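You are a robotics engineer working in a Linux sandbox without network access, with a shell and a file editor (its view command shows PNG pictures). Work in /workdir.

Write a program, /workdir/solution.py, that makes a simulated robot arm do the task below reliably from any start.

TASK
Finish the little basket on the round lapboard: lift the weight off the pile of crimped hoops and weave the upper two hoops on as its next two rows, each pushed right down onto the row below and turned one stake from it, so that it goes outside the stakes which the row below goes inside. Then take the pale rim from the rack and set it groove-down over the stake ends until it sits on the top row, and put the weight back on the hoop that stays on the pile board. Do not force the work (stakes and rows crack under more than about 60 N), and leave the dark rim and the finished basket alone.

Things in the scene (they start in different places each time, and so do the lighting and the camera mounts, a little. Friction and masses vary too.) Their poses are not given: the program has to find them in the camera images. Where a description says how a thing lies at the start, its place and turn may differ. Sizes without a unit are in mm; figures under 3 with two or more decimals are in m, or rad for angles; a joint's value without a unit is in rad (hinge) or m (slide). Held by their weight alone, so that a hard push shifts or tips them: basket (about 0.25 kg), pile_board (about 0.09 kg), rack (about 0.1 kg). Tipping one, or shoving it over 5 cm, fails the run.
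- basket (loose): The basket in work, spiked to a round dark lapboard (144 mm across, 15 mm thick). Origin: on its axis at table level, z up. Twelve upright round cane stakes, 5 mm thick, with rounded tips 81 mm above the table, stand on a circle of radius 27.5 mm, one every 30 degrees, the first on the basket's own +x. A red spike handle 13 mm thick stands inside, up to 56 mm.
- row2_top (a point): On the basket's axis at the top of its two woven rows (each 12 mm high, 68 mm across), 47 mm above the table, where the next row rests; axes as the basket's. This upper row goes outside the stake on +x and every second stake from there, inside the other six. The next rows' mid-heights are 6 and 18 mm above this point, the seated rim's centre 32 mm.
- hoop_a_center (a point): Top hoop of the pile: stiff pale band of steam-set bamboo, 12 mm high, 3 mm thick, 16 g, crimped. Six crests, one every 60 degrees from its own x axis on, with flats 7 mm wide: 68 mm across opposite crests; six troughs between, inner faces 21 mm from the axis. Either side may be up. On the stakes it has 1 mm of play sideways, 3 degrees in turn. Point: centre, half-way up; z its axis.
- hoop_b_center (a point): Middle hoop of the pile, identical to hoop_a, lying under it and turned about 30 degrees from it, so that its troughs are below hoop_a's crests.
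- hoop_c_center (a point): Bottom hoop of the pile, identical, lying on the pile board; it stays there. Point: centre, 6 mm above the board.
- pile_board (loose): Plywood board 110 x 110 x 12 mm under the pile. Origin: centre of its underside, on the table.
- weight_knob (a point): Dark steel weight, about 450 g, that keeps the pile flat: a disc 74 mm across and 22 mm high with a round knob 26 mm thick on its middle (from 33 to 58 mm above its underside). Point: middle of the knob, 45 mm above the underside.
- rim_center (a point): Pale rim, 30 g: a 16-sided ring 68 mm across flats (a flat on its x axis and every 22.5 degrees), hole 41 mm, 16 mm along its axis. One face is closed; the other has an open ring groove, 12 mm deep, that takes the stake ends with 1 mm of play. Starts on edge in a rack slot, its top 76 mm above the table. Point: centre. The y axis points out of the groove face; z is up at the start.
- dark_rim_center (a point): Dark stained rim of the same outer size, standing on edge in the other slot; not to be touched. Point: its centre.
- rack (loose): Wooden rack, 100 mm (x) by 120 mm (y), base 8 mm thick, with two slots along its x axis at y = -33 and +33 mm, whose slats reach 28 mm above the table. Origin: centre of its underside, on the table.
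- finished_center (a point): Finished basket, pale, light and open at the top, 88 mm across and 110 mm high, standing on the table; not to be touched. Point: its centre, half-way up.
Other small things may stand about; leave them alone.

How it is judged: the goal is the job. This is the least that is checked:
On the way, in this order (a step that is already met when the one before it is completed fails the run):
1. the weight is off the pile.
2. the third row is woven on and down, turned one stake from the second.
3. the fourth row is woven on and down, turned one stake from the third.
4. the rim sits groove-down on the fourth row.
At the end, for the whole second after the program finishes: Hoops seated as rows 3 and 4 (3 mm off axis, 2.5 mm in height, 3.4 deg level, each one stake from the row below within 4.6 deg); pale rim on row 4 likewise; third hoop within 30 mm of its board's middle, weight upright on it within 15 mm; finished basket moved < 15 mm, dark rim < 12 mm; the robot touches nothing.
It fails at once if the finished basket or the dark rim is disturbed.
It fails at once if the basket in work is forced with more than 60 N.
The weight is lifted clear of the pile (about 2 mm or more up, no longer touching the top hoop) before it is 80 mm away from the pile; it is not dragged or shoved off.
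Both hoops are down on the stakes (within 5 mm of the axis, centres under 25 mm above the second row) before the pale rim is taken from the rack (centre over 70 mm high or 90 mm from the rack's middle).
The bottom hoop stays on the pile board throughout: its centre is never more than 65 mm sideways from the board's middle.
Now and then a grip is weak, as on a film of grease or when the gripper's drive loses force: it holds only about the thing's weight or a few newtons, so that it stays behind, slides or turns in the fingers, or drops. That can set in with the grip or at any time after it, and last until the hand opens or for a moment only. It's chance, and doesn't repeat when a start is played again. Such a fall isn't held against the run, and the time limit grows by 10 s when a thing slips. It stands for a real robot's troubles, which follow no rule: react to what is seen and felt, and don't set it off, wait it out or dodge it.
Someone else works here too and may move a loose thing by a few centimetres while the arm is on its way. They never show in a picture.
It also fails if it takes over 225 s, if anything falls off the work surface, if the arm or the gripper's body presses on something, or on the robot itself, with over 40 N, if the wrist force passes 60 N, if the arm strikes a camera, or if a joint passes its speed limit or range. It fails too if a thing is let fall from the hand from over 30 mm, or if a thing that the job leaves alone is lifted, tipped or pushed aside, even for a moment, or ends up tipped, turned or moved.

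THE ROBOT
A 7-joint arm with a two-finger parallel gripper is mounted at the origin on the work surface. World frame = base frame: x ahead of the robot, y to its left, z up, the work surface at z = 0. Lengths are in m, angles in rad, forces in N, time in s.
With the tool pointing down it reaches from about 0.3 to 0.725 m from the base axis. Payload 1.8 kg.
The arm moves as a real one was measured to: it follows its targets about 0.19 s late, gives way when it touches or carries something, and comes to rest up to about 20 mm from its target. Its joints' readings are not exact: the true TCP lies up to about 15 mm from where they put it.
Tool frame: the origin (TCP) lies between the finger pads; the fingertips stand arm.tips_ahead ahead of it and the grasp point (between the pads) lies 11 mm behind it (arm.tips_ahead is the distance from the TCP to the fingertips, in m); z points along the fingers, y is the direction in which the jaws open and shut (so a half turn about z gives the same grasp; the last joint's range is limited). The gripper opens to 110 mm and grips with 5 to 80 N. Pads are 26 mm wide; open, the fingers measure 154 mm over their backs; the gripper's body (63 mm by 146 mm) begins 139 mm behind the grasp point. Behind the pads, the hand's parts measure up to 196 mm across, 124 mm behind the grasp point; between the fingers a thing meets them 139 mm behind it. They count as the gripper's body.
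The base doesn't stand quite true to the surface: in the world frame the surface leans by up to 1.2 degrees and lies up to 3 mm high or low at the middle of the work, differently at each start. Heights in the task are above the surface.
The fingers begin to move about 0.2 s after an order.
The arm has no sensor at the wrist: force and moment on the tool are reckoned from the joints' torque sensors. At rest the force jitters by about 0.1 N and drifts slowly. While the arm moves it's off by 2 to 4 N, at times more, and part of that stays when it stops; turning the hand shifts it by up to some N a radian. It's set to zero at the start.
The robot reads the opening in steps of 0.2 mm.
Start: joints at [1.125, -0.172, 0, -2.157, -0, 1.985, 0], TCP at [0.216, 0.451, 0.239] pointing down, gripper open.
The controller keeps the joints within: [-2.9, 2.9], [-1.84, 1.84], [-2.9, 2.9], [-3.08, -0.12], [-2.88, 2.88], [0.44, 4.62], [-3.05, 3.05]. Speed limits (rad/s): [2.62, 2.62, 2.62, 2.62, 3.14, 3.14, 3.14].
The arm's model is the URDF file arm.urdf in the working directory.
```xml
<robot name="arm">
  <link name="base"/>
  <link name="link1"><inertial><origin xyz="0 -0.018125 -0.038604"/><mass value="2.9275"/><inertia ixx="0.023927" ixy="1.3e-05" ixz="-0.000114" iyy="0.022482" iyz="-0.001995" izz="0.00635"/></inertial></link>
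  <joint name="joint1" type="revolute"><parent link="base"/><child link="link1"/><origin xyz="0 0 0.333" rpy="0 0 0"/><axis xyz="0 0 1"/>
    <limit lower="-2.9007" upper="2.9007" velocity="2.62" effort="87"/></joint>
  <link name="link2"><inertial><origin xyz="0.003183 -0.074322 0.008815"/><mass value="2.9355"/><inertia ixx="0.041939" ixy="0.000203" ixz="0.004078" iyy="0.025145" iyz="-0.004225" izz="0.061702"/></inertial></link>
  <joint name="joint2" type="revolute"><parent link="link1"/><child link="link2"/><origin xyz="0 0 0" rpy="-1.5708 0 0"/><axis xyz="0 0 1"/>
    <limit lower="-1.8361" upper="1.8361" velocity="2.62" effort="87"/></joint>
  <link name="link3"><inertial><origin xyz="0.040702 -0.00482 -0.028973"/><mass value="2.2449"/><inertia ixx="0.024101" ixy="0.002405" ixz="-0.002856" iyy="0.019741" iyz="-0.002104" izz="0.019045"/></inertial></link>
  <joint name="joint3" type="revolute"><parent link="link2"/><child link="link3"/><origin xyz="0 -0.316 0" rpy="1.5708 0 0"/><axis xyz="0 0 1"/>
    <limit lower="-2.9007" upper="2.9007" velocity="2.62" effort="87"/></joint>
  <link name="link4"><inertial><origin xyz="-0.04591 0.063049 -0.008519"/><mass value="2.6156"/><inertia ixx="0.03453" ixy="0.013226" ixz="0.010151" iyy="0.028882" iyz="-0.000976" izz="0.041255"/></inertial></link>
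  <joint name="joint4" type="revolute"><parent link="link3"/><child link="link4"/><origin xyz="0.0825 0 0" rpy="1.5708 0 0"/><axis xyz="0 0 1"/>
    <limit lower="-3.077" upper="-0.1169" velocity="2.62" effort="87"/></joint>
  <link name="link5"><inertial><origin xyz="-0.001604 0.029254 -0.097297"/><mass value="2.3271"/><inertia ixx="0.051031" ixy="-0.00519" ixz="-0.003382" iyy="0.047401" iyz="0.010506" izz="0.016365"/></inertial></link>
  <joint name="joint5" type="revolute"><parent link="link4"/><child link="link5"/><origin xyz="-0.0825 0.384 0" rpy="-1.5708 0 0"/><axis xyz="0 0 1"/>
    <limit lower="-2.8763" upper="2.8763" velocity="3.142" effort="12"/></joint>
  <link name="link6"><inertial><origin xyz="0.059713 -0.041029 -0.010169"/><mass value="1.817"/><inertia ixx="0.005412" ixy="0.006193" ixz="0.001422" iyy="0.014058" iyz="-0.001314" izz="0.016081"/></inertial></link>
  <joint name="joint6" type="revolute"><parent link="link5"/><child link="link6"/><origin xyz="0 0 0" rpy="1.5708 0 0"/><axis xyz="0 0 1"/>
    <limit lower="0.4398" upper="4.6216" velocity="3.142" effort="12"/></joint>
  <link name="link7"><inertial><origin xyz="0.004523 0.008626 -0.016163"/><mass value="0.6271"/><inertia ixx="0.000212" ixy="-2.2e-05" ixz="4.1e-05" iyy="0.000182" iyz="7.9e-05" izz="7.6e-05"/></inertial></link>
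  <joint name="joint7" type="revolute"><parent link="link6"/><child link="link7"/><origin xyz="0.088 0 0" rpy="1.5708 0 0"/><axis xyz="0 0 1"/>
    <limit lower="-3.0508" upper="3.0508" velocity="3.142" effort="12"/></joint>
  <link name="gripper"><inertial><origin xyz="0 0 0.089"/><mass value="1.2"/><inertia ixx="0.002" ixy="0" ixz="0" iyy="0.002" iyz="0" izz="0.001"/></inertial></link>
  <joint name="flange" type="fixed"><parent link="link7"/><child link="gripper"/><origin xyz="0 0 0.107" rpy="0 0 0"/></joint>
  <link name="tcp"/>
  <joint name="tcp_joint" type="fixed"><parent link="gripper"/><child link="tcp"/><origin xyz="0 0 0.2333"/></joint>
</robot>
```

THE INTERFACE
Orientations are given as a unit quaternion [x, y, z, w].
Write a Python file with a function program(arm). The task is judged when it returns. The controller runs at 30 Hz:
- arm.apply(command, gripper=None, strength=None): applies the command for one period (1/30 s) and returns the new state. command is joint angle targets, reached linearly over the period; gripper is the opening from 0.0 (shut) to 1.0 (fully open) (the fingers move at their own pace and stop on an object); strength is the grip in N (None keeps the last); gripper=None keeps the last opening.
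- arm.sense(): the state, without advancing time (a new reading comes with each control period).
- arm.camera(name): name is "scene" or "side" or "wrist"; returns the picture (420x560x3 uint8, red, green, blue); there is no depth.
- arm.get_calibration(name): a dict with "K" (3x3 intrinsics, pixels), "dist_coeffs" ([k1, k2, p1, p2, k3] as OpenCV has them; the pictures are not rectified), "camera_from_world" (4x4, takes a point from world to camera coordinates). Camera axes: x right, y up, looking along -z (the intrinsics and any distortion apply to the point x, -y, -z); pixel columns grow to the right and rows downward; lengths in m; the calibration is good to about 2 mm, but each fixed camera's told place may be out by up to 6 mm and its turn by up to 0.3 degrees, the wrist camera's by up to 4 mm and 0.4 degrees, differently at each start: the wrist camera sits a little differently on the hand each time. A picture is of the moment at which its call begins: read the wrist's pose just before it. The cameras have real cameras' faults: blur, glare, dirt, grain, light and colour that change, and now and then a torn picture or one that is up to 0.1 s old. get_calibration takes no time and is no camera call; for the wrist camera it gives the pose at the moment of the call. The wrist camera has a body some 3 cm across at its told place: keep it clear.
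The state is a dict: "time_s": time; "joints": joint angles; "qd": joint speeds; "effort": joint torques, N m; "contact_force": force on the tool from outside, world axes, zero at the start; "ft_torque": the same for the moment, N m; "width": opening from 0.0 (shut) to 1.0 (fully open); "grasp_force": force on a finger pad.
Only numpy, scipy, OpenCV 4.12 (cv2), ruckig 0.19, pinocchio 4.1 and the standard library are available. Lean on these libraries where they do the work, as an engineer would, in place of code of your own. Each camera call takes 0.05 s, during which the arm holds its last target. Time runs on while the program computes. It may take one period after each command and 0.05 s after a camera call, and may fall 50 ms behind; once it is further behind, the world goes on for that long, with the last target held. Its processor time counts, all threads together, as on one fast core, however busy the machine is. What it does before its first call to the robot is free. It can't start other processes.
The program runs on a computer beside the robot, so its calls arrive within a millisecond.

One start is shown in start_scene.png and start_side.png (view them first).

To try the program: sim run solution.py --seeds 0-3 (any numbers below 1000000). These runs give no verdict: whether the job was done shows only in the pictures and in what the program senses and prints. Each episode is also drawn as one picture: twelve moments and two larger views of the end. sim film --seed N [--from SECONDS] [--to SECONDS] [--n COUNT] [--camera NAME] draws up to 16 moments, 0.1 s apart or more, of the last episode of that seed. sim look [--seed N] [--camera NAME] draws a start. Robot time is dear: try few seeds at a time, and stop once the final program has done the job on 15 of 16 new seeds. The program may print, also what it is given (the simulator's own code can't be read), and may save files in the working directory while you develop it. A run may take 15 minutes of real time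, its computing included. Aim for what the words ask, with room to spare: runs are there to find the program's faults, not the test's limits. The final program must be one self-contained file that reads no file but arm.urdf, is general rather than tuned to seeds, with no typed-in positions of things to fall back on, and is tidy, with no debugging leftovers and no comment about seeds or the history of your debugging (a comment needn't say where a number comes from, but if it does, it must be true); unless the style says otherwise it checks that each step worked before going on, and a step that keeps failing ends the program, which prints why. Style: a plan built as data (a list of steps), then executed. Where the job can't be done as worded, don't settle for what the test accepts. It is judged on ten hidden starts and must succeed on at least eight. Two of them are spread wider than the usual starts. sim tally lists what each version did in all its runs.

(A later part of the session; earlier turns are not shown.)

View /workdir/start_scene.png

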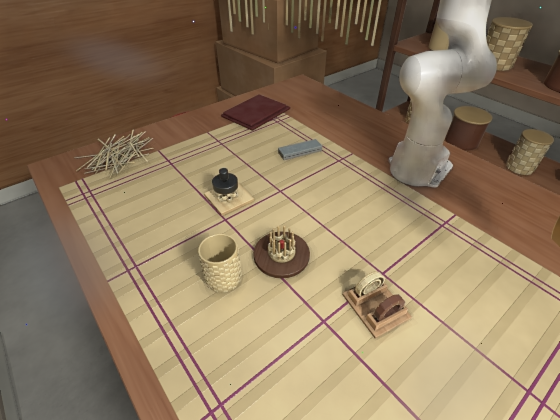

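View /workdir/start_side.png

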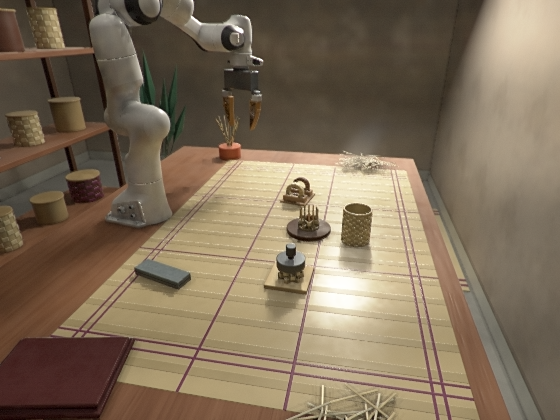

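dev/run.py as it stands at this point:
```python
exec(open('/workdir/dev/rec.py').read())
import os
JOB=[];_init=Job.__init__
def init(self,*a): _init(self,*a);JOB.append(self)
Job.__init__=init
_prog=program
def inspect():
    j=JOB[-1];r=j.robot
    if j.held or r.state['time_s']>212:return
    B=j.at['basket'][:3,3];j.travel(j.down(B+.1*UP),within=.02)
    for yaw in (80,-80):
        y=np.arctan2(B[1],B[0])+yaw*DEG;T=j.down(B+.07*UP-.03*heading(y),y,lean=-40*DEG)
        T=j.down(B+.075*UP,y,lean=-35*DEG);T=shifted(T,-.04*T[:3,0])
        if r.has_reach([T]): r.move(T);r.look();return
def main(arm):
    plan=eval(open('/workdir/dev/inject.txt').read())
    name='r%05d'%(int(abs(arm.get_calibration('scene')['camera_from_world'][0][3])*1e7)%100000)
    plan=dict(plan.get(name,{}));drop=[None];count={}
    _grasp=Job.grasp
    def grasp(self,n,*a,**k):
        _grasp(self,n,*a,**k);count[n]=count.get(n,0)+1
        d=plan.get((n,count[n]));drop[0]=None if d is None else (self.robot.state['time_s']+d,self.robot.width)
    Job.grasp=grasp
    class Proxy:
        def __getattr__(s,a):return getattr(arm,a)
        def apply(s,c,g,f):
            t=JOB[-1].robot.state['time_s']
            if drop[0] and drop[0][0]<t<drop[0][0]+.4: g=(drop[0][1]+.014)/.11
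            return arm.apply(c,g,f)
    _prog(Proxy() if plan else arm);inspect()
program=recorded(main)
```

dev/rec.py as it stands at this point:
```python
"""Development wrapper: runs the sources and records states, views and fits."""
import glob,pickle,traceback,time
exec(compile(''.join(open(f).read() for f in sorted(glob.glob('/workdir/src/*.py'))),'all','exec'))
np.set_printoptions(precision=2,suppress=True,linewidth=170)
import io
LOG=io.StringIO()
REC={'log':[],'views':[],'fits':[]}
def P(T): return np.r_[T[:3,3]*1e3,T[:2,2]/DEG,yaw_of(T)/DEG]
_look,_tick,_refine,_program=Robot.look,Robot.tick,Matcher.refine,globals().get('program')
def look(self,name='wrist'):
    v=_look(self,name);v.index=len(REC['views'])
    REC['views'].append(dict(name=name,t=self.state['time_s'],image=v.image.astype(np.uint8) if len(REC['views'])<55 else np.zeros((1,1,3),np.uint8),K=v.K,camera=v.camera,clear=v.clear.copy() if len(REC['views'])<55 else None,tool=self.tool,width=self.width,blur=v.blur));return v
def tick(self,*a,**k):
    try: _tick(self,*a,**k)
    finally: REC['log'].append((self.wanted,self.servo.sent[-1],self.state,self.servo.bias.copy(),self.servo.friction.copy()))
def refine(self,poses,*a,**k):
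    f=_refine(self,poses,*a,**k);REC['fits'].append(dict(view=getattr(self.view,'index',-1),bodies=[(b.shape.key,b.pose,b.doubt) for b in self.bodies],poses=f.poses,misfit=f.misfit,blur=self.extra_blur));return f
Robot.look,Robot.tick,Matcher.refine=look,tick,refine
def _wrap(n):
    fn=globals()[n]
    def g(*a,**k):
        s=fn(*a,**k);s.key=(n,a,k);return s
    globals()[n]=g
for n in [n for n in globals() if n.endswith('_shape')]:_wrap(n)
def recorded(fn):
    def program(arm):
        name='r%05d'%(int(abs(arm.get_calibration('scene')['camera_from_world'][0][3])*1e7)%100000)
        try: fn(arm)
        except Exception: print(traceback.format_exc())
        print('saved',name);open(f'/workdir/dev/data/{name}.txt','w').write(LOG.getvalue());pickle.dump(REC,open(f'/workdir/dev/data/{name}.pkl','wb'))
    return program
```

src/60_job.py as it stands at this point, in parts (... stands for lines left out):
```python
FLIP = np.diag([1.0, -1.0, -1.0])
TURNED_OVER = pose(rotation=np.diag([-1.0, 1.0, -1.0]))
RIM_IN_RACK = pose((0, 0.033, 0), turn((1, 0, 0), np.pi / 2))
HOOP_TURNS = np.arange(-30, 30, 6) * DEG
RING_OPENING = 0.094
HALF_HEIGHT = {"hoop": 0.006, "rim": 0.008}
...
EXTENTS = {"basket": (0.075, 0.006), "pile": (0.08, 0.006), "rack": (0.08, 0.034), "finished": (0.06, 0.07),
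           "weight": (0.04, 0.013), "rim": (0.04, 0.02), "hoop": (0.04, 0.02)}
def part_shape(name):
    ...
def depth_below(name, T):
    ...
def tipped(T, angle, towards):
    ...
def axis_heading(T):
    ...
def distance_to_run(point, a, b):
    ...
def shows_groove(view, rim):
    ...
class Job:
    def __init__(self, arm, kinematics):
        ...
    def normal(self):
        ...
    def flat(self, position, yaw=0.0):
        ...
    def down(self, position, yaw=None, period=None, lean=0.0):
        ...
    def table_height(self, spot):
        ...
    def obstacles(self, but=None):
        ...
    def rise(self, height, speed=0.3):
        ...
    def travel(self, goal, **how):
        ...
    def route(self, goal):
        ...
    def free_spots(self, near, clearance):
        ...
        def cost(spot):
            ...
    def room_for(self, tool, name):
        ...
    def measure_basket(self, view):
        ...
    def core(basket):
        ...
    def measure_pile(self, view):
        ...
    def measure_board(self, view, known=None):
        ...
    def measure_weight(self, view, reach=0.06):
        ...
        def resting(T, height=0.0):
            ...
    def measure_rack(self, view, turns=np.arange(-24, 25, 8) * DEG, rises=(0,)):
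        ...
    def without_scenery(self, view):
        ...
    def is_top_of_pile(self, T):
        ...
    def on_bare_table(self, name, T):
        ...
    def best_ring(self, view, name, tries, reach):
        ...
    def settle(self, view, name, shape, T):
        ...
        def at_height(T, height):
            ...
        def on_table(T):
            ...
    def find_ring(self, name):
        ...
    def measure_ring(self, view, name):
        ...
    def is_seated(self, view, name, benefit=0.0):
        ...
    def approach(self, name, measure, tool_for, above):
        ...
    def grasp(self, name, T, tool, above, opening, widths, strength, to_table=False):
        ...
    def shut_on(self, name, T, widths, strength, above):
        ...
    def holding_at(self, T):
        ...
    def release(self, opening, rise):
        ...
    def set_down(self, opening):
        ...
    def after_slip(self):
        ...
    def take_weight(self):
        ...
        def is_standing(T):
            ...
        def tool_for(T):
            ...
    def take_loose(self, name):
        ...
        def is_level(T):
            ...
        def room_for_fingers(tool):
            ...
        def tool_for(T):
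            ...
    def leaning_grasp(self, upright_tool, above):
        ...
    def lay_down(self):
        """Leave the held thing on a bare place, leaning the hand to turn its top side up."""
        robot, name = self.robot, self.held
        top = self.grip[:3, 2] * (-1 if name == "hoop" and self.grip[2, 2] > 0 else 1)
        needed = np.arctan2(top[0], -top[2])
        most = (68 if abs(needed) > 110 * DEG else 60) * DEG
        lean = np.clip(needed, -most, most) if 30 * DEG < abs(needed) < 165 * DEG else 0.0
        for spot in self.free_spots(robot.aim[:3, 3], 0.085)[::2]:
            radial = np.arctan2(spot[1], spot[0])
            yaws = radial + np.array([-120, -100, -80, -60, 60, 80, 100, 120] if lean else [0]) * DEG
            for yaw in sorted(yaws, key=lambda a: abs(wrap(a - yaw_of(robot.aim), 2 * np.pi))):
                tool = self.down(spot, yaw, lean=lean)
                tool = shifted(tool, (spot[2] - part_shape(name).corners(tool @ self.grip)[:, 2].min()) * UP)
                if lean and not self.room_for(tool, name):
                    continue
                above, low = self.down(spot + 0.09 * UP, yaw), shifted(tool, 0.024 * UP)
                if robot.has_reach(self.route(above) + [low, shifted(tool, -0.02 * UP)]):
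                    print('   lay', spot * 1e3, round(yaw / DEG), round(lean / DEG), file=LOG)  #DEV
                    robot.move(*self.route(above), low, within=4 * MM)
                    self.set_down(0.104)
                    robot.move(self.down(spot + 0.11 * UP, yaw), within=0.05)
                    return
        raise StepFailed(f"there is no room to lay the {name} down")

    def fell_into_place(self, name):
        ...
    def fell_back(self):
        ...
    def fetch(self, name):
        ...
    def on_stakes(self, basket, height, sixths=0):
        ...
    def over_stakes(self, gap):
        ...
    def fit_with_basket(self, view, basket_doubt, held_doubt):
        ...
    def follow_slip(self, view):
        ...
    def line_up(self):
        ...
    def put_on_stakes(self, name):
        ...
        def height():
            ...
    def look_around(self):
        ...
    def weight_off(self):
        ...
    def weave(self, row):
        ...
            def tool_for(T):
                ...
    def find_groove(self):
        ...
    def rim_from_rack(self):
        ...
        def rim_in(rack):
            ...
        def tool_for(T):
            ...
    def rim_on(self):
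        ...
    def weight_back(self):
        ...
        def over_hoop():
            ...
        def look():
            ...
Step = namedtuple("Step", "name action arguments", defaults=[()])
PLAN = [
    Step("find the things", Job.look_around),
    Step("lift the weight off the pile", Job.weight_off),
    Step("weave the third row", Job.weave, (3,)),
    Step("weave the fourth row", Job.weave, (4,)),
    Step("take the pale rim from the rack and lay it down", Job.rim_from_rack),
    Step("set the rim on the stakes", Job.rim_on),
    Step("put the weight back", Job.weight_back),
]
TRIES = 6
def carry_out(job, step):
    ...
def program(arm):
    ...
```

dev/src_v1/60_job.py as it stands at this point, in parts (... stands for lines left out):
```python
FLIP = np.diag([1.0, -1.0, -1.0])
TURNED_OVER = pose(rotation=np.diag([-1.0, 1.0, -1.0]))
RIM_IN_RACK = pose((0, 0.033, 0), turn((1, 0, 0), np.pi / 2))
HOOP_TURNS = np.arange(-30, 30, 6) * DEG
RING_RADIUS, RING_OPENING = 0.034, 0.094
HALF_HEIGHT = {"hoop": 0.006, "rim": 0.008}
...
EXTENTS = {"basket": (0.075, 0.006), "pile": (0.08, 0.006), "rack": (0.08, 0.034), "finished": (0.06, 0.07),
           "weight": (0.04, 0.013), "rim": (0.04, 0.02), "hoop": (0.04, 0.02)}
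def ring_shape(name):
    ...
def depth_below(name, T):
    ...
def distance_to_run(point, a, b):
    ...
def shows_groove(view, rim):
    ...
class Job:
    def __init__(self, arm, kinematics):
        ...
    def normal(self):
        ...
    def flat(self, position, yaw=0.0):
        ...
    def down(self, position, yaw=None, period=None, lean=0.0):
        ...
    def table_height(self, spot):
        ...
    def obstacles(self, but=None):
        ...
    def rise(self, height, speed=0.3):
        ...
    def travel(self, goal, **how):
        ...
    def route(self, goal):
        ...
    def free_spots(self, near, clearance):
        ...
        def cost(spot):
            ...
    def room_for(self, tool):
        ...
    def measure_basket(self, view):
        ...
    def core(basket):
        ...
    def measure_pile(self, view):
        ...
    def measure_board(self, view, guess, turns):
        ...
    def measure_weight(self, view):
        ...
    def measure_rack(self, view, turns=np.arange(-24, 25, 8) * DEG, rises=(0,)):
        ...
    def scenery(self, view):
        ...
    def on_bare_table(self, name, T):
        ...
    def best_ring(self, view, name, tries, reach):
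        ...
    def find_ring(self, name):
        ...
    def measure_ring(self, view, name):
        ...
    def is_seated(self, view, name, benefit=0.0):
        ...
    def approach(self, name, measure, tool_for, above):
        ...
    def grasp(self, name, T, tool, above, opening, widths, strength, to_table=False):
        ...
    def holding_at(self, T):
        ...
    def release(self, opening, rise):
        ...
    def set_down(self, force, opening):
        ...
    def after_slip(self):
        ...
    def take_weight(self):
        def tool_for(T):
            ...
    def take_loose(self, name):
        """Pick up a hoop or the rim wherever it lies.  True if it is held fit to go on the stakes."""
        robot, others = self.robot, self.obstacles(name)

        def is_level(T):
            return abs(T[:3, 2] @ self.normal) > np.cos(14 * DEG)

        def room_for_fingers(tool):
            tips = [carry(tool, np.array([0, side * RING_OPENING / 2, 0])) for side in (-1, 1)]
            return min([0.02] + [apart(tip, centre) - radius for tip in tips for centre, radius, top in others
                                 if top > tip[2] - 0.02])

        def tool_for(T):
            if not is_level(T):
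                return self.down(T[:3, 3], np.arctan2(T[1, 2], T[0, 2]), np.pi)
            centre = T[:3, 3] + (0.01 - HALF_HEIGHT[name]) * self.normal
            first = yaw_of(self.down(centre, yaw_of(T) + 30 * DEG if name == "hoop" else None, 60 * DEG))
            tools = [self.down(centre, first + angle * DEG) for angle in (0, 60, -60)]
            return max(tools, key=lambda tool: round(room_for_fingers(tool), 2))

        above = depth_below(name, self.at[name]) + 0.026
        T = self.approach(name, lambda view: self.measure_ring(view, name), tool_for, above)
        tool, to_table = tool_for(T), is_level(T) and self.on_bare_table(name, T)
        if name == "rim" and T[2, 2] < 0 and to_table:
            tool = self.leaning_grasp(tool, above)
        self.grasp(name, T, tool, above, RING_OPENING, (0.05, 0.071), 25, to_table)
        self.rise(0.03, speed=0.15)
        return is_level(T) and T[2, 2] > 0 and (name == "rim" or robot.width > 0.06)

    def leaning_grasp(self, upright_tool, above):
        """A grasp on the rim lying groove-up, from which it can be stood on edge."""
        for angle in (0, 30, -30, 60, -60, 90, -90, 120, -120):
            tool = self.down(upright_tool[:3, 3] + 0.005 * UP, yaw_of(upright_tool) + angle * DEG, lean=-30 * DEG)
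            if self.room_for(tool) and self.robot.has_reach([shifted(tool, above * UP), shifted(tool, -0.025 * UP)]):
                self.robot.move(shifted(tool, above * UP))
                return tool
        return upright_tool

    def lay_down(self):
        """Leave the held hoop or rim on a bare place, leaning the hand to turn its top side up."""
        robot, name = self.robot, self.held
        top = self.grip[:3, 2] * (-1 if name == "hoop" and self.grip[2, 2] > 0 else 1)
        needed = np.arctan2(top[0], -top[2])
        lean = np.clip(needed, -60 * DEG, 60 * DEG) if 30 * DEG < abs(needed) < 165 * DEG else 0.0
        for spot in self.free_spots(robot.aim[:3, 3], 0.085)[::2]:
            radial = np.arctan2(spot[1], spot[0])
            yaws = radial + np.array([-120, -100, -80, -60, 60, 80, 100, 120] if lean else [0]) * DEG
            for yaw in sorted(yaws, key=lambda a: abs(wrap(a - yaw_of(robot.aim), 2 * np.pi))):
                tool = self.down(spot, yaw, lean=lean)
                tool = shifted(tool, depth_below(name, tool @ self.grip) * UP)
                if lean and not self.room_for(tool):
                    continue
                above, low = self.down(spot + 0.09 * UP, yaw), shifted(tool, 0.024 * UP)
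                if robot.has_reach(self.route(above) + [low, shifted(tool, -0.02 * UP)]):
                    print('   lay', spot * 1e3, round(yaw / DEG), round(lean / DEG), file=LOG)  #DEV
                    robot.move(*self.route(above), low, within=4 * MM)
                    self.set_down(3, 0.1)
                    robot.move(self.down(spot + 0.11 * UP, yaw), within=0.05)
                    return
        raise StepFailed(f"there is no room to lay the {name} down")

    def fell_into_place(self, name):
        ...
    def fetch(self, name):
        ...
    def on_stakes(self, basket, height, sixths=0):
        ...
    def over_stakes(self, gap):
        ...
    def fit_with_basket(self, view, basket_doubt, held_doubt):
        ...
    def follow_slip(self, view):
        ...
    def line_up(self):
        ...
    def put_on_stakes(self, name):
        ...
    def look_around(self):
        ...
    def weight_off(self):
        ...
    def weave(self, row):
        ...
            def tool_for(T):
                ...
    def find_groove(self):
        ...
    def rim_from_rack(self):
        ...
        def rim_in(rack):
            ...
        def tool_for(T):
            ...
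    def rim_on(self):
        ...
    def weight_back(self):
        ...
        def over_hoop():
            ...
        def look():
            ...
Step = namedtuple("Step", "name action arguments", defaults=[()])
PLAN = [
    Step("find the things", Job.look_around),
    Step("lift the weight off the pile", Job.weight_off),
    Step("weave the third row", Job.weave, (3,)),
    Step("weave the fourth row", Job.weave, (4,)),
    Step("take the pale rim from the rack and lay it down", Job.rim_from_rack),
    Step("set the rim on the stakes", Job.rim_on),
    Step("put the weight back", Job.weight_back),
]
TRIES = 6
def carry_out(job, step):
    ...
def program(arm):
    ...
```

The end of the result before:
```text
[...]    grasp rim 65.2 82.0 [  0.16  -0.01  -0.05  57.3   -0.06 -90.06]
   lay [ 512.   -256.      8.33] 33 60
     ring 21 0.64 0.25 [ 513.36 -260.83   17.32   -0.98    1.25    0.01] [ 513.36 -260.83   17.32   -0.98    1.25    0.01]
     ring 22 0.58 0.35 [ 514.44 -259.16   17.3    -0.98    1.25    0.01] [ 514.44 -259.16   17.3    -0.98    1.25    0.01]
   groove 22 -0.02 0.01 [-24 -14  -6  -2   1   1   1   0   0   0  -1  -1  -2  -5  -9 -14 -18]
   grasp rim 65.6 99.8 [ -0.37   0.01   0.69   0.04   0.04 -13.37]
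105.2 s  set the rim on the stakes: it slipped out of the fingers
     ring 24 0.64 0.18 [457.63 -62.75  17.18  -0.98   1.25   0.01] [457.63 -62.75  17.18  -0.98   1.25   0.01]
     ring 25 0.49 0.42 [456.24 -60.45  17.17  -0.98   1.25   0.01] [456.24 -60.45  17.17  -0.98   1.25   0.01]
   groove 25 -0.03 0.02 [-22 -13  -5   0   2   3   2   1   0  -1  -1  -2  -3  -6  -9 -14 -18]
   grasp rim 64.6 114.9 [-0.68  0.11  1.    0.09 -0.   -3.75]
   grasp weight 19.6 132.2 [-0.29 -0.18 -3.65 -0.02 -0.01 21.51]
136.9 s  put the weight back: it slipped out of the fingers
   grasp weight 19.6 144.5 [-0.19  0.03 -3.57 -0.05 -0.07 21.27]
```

```bash
cd /workdir; python - <<'E'
p='dev/rec.py';s=open(p).read()
s=s.replace("def tick(self,*a,**k):\n","STOP=[218]\ndef tick(self,*a,**k):\n    if self.state['time_s']>STOP[0]: raise RuntimeError('late')\n");open(p,'w').write(s)
E
sim film --seed 4 --from 78 --to 123 --n 16 --camera wrist;  sim film --seed 6 --from 86 --to 131 --n 16 --camera side
```

```text
picture: /workdir/pics/part_0_4.png
picture: /workdir/pics/part_1_6.png
```

View /workdir/pics/part_0_4.png

View /workdir/pics/part_1_6.png

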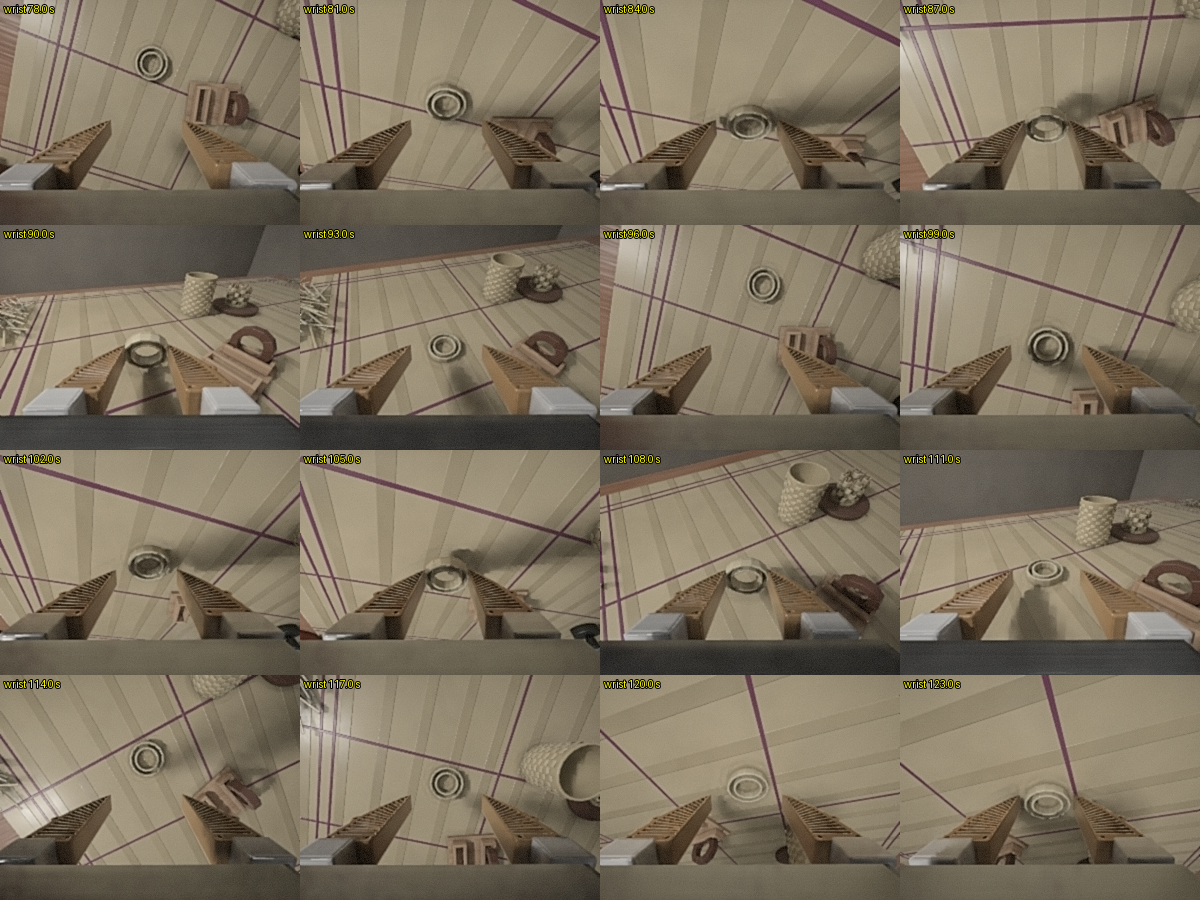

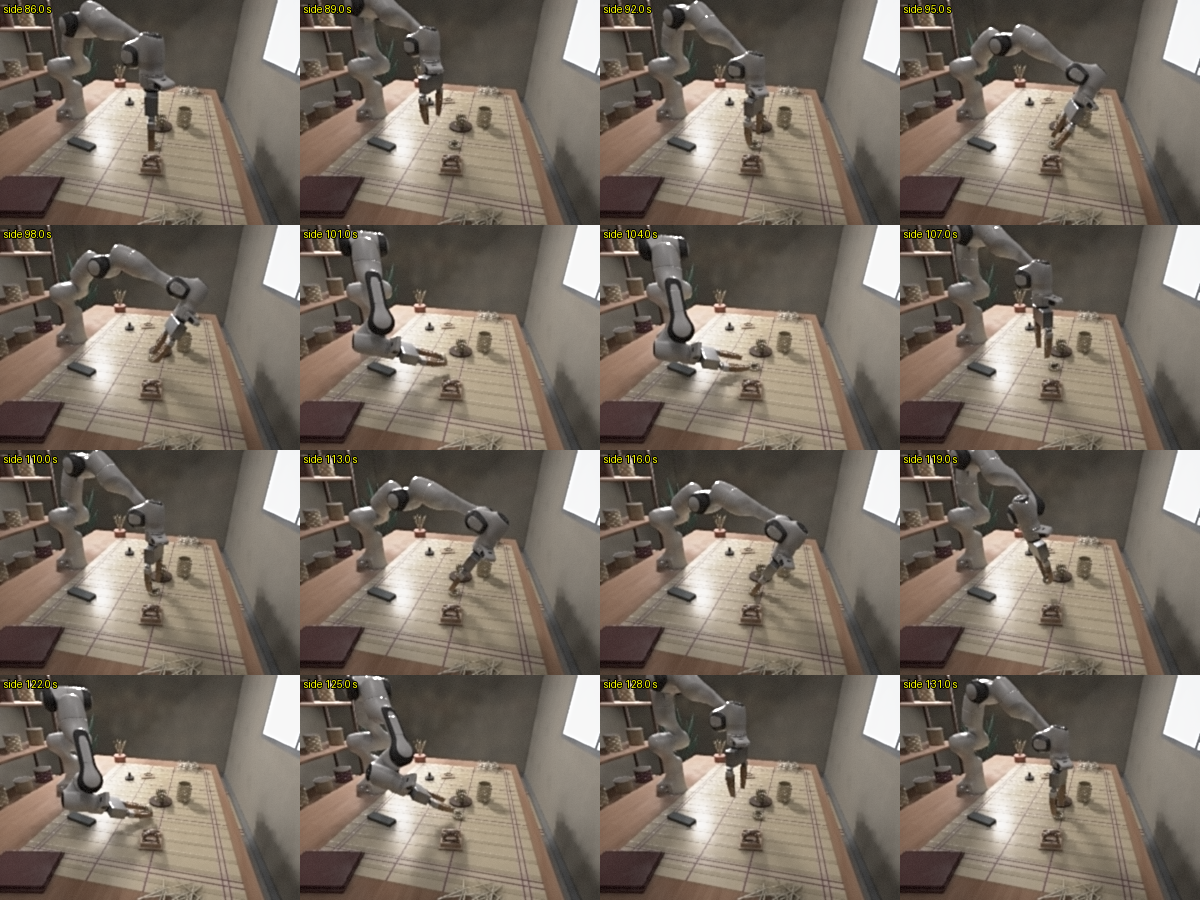

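```bash
cd /workdir; python - <<'E'
p='src/60_job.py';s=open(p).read()
def rep(a,b,n=1):
    global s
    assert s.count(a)==n,(a,s.count(a));s=s.replace(a,b)
rep("(68 if abs","(64 if abs")
rep("from which it can be stood on edge.","from which it can be turned far enough to topple over.")
rep('''            tool = self.down(upright_tool[:3, 3] + 0.005 * UP, yaw_of(upright_tool) + angle * DEG, lean=-30 * DEG)
''','''            tool = self.down(upright_tool[:3, 3] + 0.007 * UP, yaw_of(upright_tool) + angle * DEG, lean=-50 * DEG)
''')
open(p,'w').write(s)
E
sim run dev/run.py --seeds 4,6; grep -h "ring\|lay\|grasp\|groove\|: " dev/data/r78967.txt dev/data/r17086.txt | cut -c1-130 | head -70
```

```text
seed 4: ran (136.93 s, 10.35 s of it while the program computed)
  peaks (forces smoothed over 0.04 s; joint_speed as a share of its limit): {'wrist_N': 10.28, 'joint_speed': 0.51}
  printed:
      6.3 s  done: find the things
     19.1 s  done: lift the weight off the pile
     38.2 s  done: weave the third row
     56.5 s  done: weave the fourth row
     71.2 s  take the pale rim from the rack and lay it down: it slipped out of the fingers
     75.8 s  done: take the pale rim from the rack and lay it down
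    115.7 s  done: set the rim on the stakes
    131.3 s  done: put the weight back
    saved r78967
seed 6: ran (219.52 s, 14.47 s of it while the program computed)
  peaks (forces smoothed over 0.04 s; joint_speed as a share of its limit): {'wrist_N': 10.24, 'joint_speed': 0.45}
  printed:
      6.3 s  done: find the things
     14.1 s  lift the weight off the pile: it slipped out of the fingers
     29.1 s  done: lift the weight off the pile
     46.9 s  done: weave the third row
     66.2 s  done: weave the fourth row
     80.9 s  take the pale rim from the rack and lay it down: it slipped out of the fingers
     85.8 s  done: take the pale rim from the rack and lay it down
    155.3 s  set the rim on the stakes: the rim will not lie the right way up
    Traceback (most recent call last):
      File "<string>", line 30, in program
      File "/workdir/dev/run.py", line 30, in main
        _prog(Proxy() if plan else arm);inspect()
        ~~~~~^^^^^^^^^^^^^^^^^^^^^^^^^^
      File "all", line 1737, in program
      File "all", line 1726, in carry_out
      File "all", line 1671, in rim_on
      File "all", line 1474, in fetch
      File "all", line 1438, in lay_down
      File "all", line 832, in move
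      File "<string>", line 15, in tick
    RuntimeError: late
    
    saved r17086
seed 4 drawn, picture: /workdir/pics/film_44_4.png
seed 6 drawn, picture: /workdir/pics/film_44_6.png
2 run
   grasp weight 22.4 12.6 [ -0.24   0.63  -3.74  -0.01  -0.01 -16.7 ]
   grasp hoop 64.7 23.6 [  0.     0.29   0.07   0.02  -0.08 -30.01]
   grasp hoop 62.5 44.2 [  0.04  -0.04   0.31   0.05  -0.05 -30.02]
   groove 17 0.26 -0.13 [32 26 18 11  4  0 -1  0  0  0  0  2  7 15 23 32 41]
   grasp rim 64.3 68.0 [  0.76  -0.31   0.27  57.3    0.04 -89.96]
   lay [400.   368.     8.36] -17 60
 71.2 s  take the pale rim from the rack and lay it down: it slipped out of the fingers
     ring 20 0.52 0.28 0 [448.2  371.22  17.54   0.86  -1.85 180.  ] -1.0
     ring 21 0.53 0.39 0 [447.53 370.22  17.55   0.86  -1.85 180.  ] -1.0
   groove 21 0.58 0.15 [51 62 66 64 56 40 19 -1 -7  9 30 45 54 58 58 53 44]
   grasp rim 64.1 86.0 [  6.6   -0.67   5.29  43.96   0.07 164.48]
   lay [448.   368.     8.33] -21 64
     ring 22 0.7 0.26 0 [430.35 342.54  17.6   -0.86   1.85  -0.  ] 1.0
     ring 23 0.46 0.32 0 [428.58 343.38  17.6   -0.86   1.85  -0.  ] 1.0
   groove 23 -0.05 0.01 [-24 -13  -6  -2   1   1   1   0   0  -1  -1  -2  -5  -6 -10 -15 -22]
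   grasp rim 64.4 102.9 [-0.82  0.3   1.24  0.13 -0.07 19.34]
   grasp weight 19.8 122.6 [ -0.29   0.12  -3.47  -0.01   0.   -11.74]
   grasp weight 22.4 13.1 [ 0.22  0.29 -3.79 -0.06 -0.06 20.85]
 14.1 s  lift the weight off the pile: it slipped out of the fingers
   grasp weight 22.4 22.9 [ 0.22  0.33 -4.05 -0.05 -0.03 21.09]
   grasp hoop 64.7 33.6 [-0.05 -0.   -0.01  0.03  0.02 30.07]
   grasp hoop 64.7 53.3 [  0.2   -0.35   0.2    0.02  -0.01 -29.97]
   groove 18 0.39 0.2 [19 28 35 39 37 31 21  8 -2 -6 -2 12 27 38 46 48 45]
   grasp rim 65.2 77.5 [  0.55   0.07  -0.09  57.3    0.01 -89.99]
   lay [ 512.   -256.      8.65] 33 60
 80.9 s  take the pale rim from the rack and lay it down: it slipped out of the fingers
     ring 21 0.43 0.33 0 [ 566.42 -252.48   17.64    1.08   -1.28 -180.  ] -1.0
     ring 22 0.5 0.3 0 [ 568.77 -251.58   17.64    1.08   -1.28 -180.  ] -1.0
   groove 22 0.48 0.15 [35 46 50 49 43 30 14 -1 -4  5 21 35 44 48 47 42 35]
   grasp rim 64.4 94.4 [ -0.27   0.3    0.96  -0.02   0.01 168.09]
   lay [ 576.   -240.      8.51] -23 0
     ring 23 0.43 0.35 0 [ 575.68 -242.3    17.54    1.08   -1.28 -180.  ] -1.0
     ring 24 0.51 0.29 0 [ 577.02 -240.68   17.52    1.08   -1.28 -180.  ] -1.0
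   groove 24 0.5 0.16 [40 51 56 55 49 35 16 -1 -5  6 23 38 47 50 50 44 36]
   grasp rim 64.6 108.4 [ -0.28   0.27   0.89  -0.04   0.02 168.69]
   lay [ 576.   -240.      8.51] -23 0
     ring 25 0.42 0.35 0 [ 575.3  -242.32   17.54    1.08   -1.28 -180.  ] -1.0
     ring 26 0.52 0.27 0 [ 576.77 -240.68   17.52    1.08   -1.28 -180.  ] -1.0
   groove 26 0.51 0.16 [40 51 56 55 48 35 17  0 -5  5 23 38 47 51 51 45 36]
   grasp rim 64.4 121.6 [ -0.89   0.25   0.89  -0.06   0.01 168.74]
   lay [ 576.   -240.      8.51] -23 0
     ring 27 0.42 0.35 0 [ 574.13 -241.9    17.54    1.08   -1.28 -180.  ] -1.0
     ring 28 0.49 0.28 0 [ 575.53 -240.31   17.52    1.08   -1.28 -180.  ] -1.0
   groove 28 0.46 0.16 [35 46 50 50 43 31 14 -1 -5  5 21 34 43 46 46 41 33]
   grasp rim 64.6 135.0 [ -0.36   0.2    0.87  -0.05   0.   168.69]
   lay [ 576.   -240.      8.51] -23 0
     ring 29 0.42 0.34 0 [ 574.85 -241.69   17.54    1.08   -1.28 -180.  ] -1.0
     ring 30 0.53 0.26 0 [ 576.3  -240.08   17.52    1.08   -1.28 -180.  ] -1.0
   groove 30 0.52 0.16 [40 52 56 56 49 35 17  0 -5  6 23 38 48 52 51 45 37]
   grasp rim 64.4 148.4 [ -0.44   0.37   0.91  -0.05   0.02 168.69]
   lay [ 576.   -240.      8.51] -23 0
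155.3 s  set the rim on the stakes: the rim will not lie the right way up
     ring 31 0.42 0.36 0 [ 574.46 -242.13   17.54    1.08   -1.28 -180.  ] -1.0
     ring 32 0.52 0.28 0 [ 575.92 -240.5    17.52    1.08   -1.28 -180.  ] -1.0
   groove 32 0.5 0.16 [39 51 56 55 48 35 16 -1 -5  6 23 37 47 50 50 44 36]
   grasp rim 64.6 162.2 [ -0.82   0.09   1.01  -0.11  -0.02 168.69]
   lay [ 576.   -240.      8.51] -23 0
     ring 33 0.42 0.34 0 [ 574.74 -242.     17.54    1.08   -1.28 -180.  ] -1.0
     ring 34 0.53 0.26 0 [ 576.17 -240.33   17.52    1.08   -1.28 -180.  ] -1.0
   groove 34 0.52 0.17 [39 51 56 56 49 35 17  0 -5  5 23 38 48 52 51 45 37]
   grasp rim 64.4 175.8 [ -0.71   0.52   0.89  -0.03   0.04 168.72]
   lay [ 576.   -240.      8.51] -23 0
     ring 35 0.42 0.36 0 [ 574.32 -242.15   17.54    1.08   -1.28 -180.  ] -1.0
     ring 36 0.52 0.28 0 [ 575.78 -240.56   17.52    1.08   -1.28 -180.  ] -1.0
   groove 36 0.5 0.16 [39 50 55 54 47 34 16 -1 -5  6 22 37 46 50 50 43 35]
   grasp rim 64.6 189.2 [ -0.34   0.21   0.88  -0.04   0.   168.69]
   lay [ 576.   -240.      8.51] -23 0
     ring 37 0.42 0.34 0 [ 574.62 -242.05   17.54    1.08   -1.28 -180.  ] -1.0
     ring 38 0.52 0.26 0 [ 576.04 -240.43   17.52    1.08   -1.28 -180.  ] -1.0
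   groove 38 0.5 0.17 [38 49 54 54 47 34 16 -1 -5  6 23 37 47 50 50 44 36]
```

```bash
cd /workdir; python - <<'E'
p='src/60_job.py';s=open(p).read()
def rep(a,b,n=1):
    global s
    assert s.count(a)==n,(a,s.count(a));s=s.replace(a,b)
def between(a,b,new):
    global s
    i=s.index(a);j=s.index(b,i);s=s[:i]+new+s[j:]
between('    def leaning_grasp','    def lay_down','''    def leaning_grasp(self, centre):
        """A grasp on the rim lying groove-up from which it can be toppled over, or None."""
        for angle in sorted(range(-140, 141, 20), key=abs):
            tool = self.down(centre + 0.009 * UP, np.arctan2(centre[1], centre[0]) + angle * DEG, lean=-50 * DEG)
            if self.room_for(tool, "rim") and self.robot.has_reach([shifted(tool, z * UP) for z in (0.04, -0.02)]):
                return tool
        return None

''')
rep('''        if name == "rim" and T[2, 2] < 0 and to_table:
            tool = self.leaning_grasp(tool, above)
''','''        leaning = self.leaning_grasp(T[:3, 3]) if T[2, 2] < 0 and to_table else None
        if leaning is not None:
            tool = leaning
            robot.move(shifted(tool, 0.04 * UP), within=0.01)
''')
rep('''        lean = np.clip(needed, -most, most) if 30 * DEG < abs(needed) < 165 * DEG else 0.0
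        for spot in self.free_spots(robot.aim[:3, 3], 0.085)[::2]:
''','''        upside_down = abs(needed) > 165 * DEG
        lean = 0.0 if upside_down or abs(needed) < 30 * DEG else np.clip(needed, -most, most)
        for spot in self.free_spots(robot.aim[:3, 3], 0.085)[::2]:
            if upside_down and any(self.leaning_grasp(spot + k * 0.012 * heading(np.arctan2(spot[1], spot[0])) + 0.008 * UP) is None
                                   for k in (1, -1)):
                continue
''')
rep('''            if upside_down and any(self.leaning_grasp(spot + k * 0.012 * heading(np.arctan2(spot[1], spot[0])) + 0.008 * UP) is None
                                   for k in (1, -1)):
                continue
            radial = np.arctan2(spot[1], spot[0])
''','''            radial = np.arctan2(spot[1], spot[0])
            if upside_down and self.leaning_grasp(spot + 0.015 * heading(radial) + 0.008 * UP) is None:
                continue
''')
open(p,'w').write(s)
E
cat > dev/inject.txt <<'E'
{'r17086':{('rim',1):2.6},
 'r72519':{('weight',1):0.75,('hoop',1):2.0,('rim',2):5.5},
 'r52064':{('hoop',1):4.5,('rim',1):1.9,('weight',2):5.5},
 'r30306':{('hoop',2):1.3,('rim',1):4.2},}
E
sim run dev/run.py --seeds 6,0,2,3 | grep -v "done:"
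```

```text
seed 6: ran (151.56 s, 11.18 s of it while the program computed)
  peaks (forces smoothed over 0.04 s; joint_speed as a share of its limit): {'wrist_N': 10.5, 'joint_speed': 0.53}
  printed:
     70.8 s  take the pale rim from the rack and lay it down: it slipped out of the fingers
    saved r17086
seed 0: ran (156.38 s, 14.33 s of it while the program computed)
  peaks (forces smoothed over 0.04 s; joint_speed as a share of its limit): {'wrist_N': 10.86, 'joint_speed': 0.51}
  printed:
     14.4 s  lift the weight off the pile: it slipped out of the fingers
     37.4 s  weave the third row: it slipped out of the fingers
     93.0 s  take the pale rim from the rack and lay it down: it slipped out of the fingers
    109.5 s  take the pale rim from the rack and lay it down: it slipped out of the fingers
    saved r72519
seed 2: ran (163.31 s, 16.52 s of it while the program computed)
  peaks (forces smoothed over 0.04 s; joint_speed as a share of its limit): {'wrist_N': 10.54, 'joint_speed': 0.49}; upsets: ['basket was moved 19 mm at 2.8 s']
  printed:
     29.2 s  weave the third row: it slipped out of the fingers
     91.5 s  take the pale rim from the rack and lay it down: it slipped out of the fingers
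    saved r52064
seed 3: ran (137.44 s, 12.32 s of it while the program computed)
  peaks (forces smoothed over 0.04 s; joint_speed as a share of its limit): {'wrist_N': 10.29, 'joint_speed': 0.52}; upsets: ['basket was moved 25 mm at 2.5 s']
  printed:
     43.7 s  weave the fourth row: it slipped out of the fingers
     82.0 s  take the pale rim from the rack and lay it down: it slipped out of the fingers
    113.9 s  put the weight back: it slipped out of the fingers
    saved r30306
seed 0 drawn, picture: /workdir/pics/film_48_0.png
seed 2 drawn, picture: /workdir/pics/film_48_2.png
seed 3 drawn, picture: /workdir/pics/film_48_3.png
seed 6 drawn, picture: /workdir/pics/film_48_6.png
4 run
```

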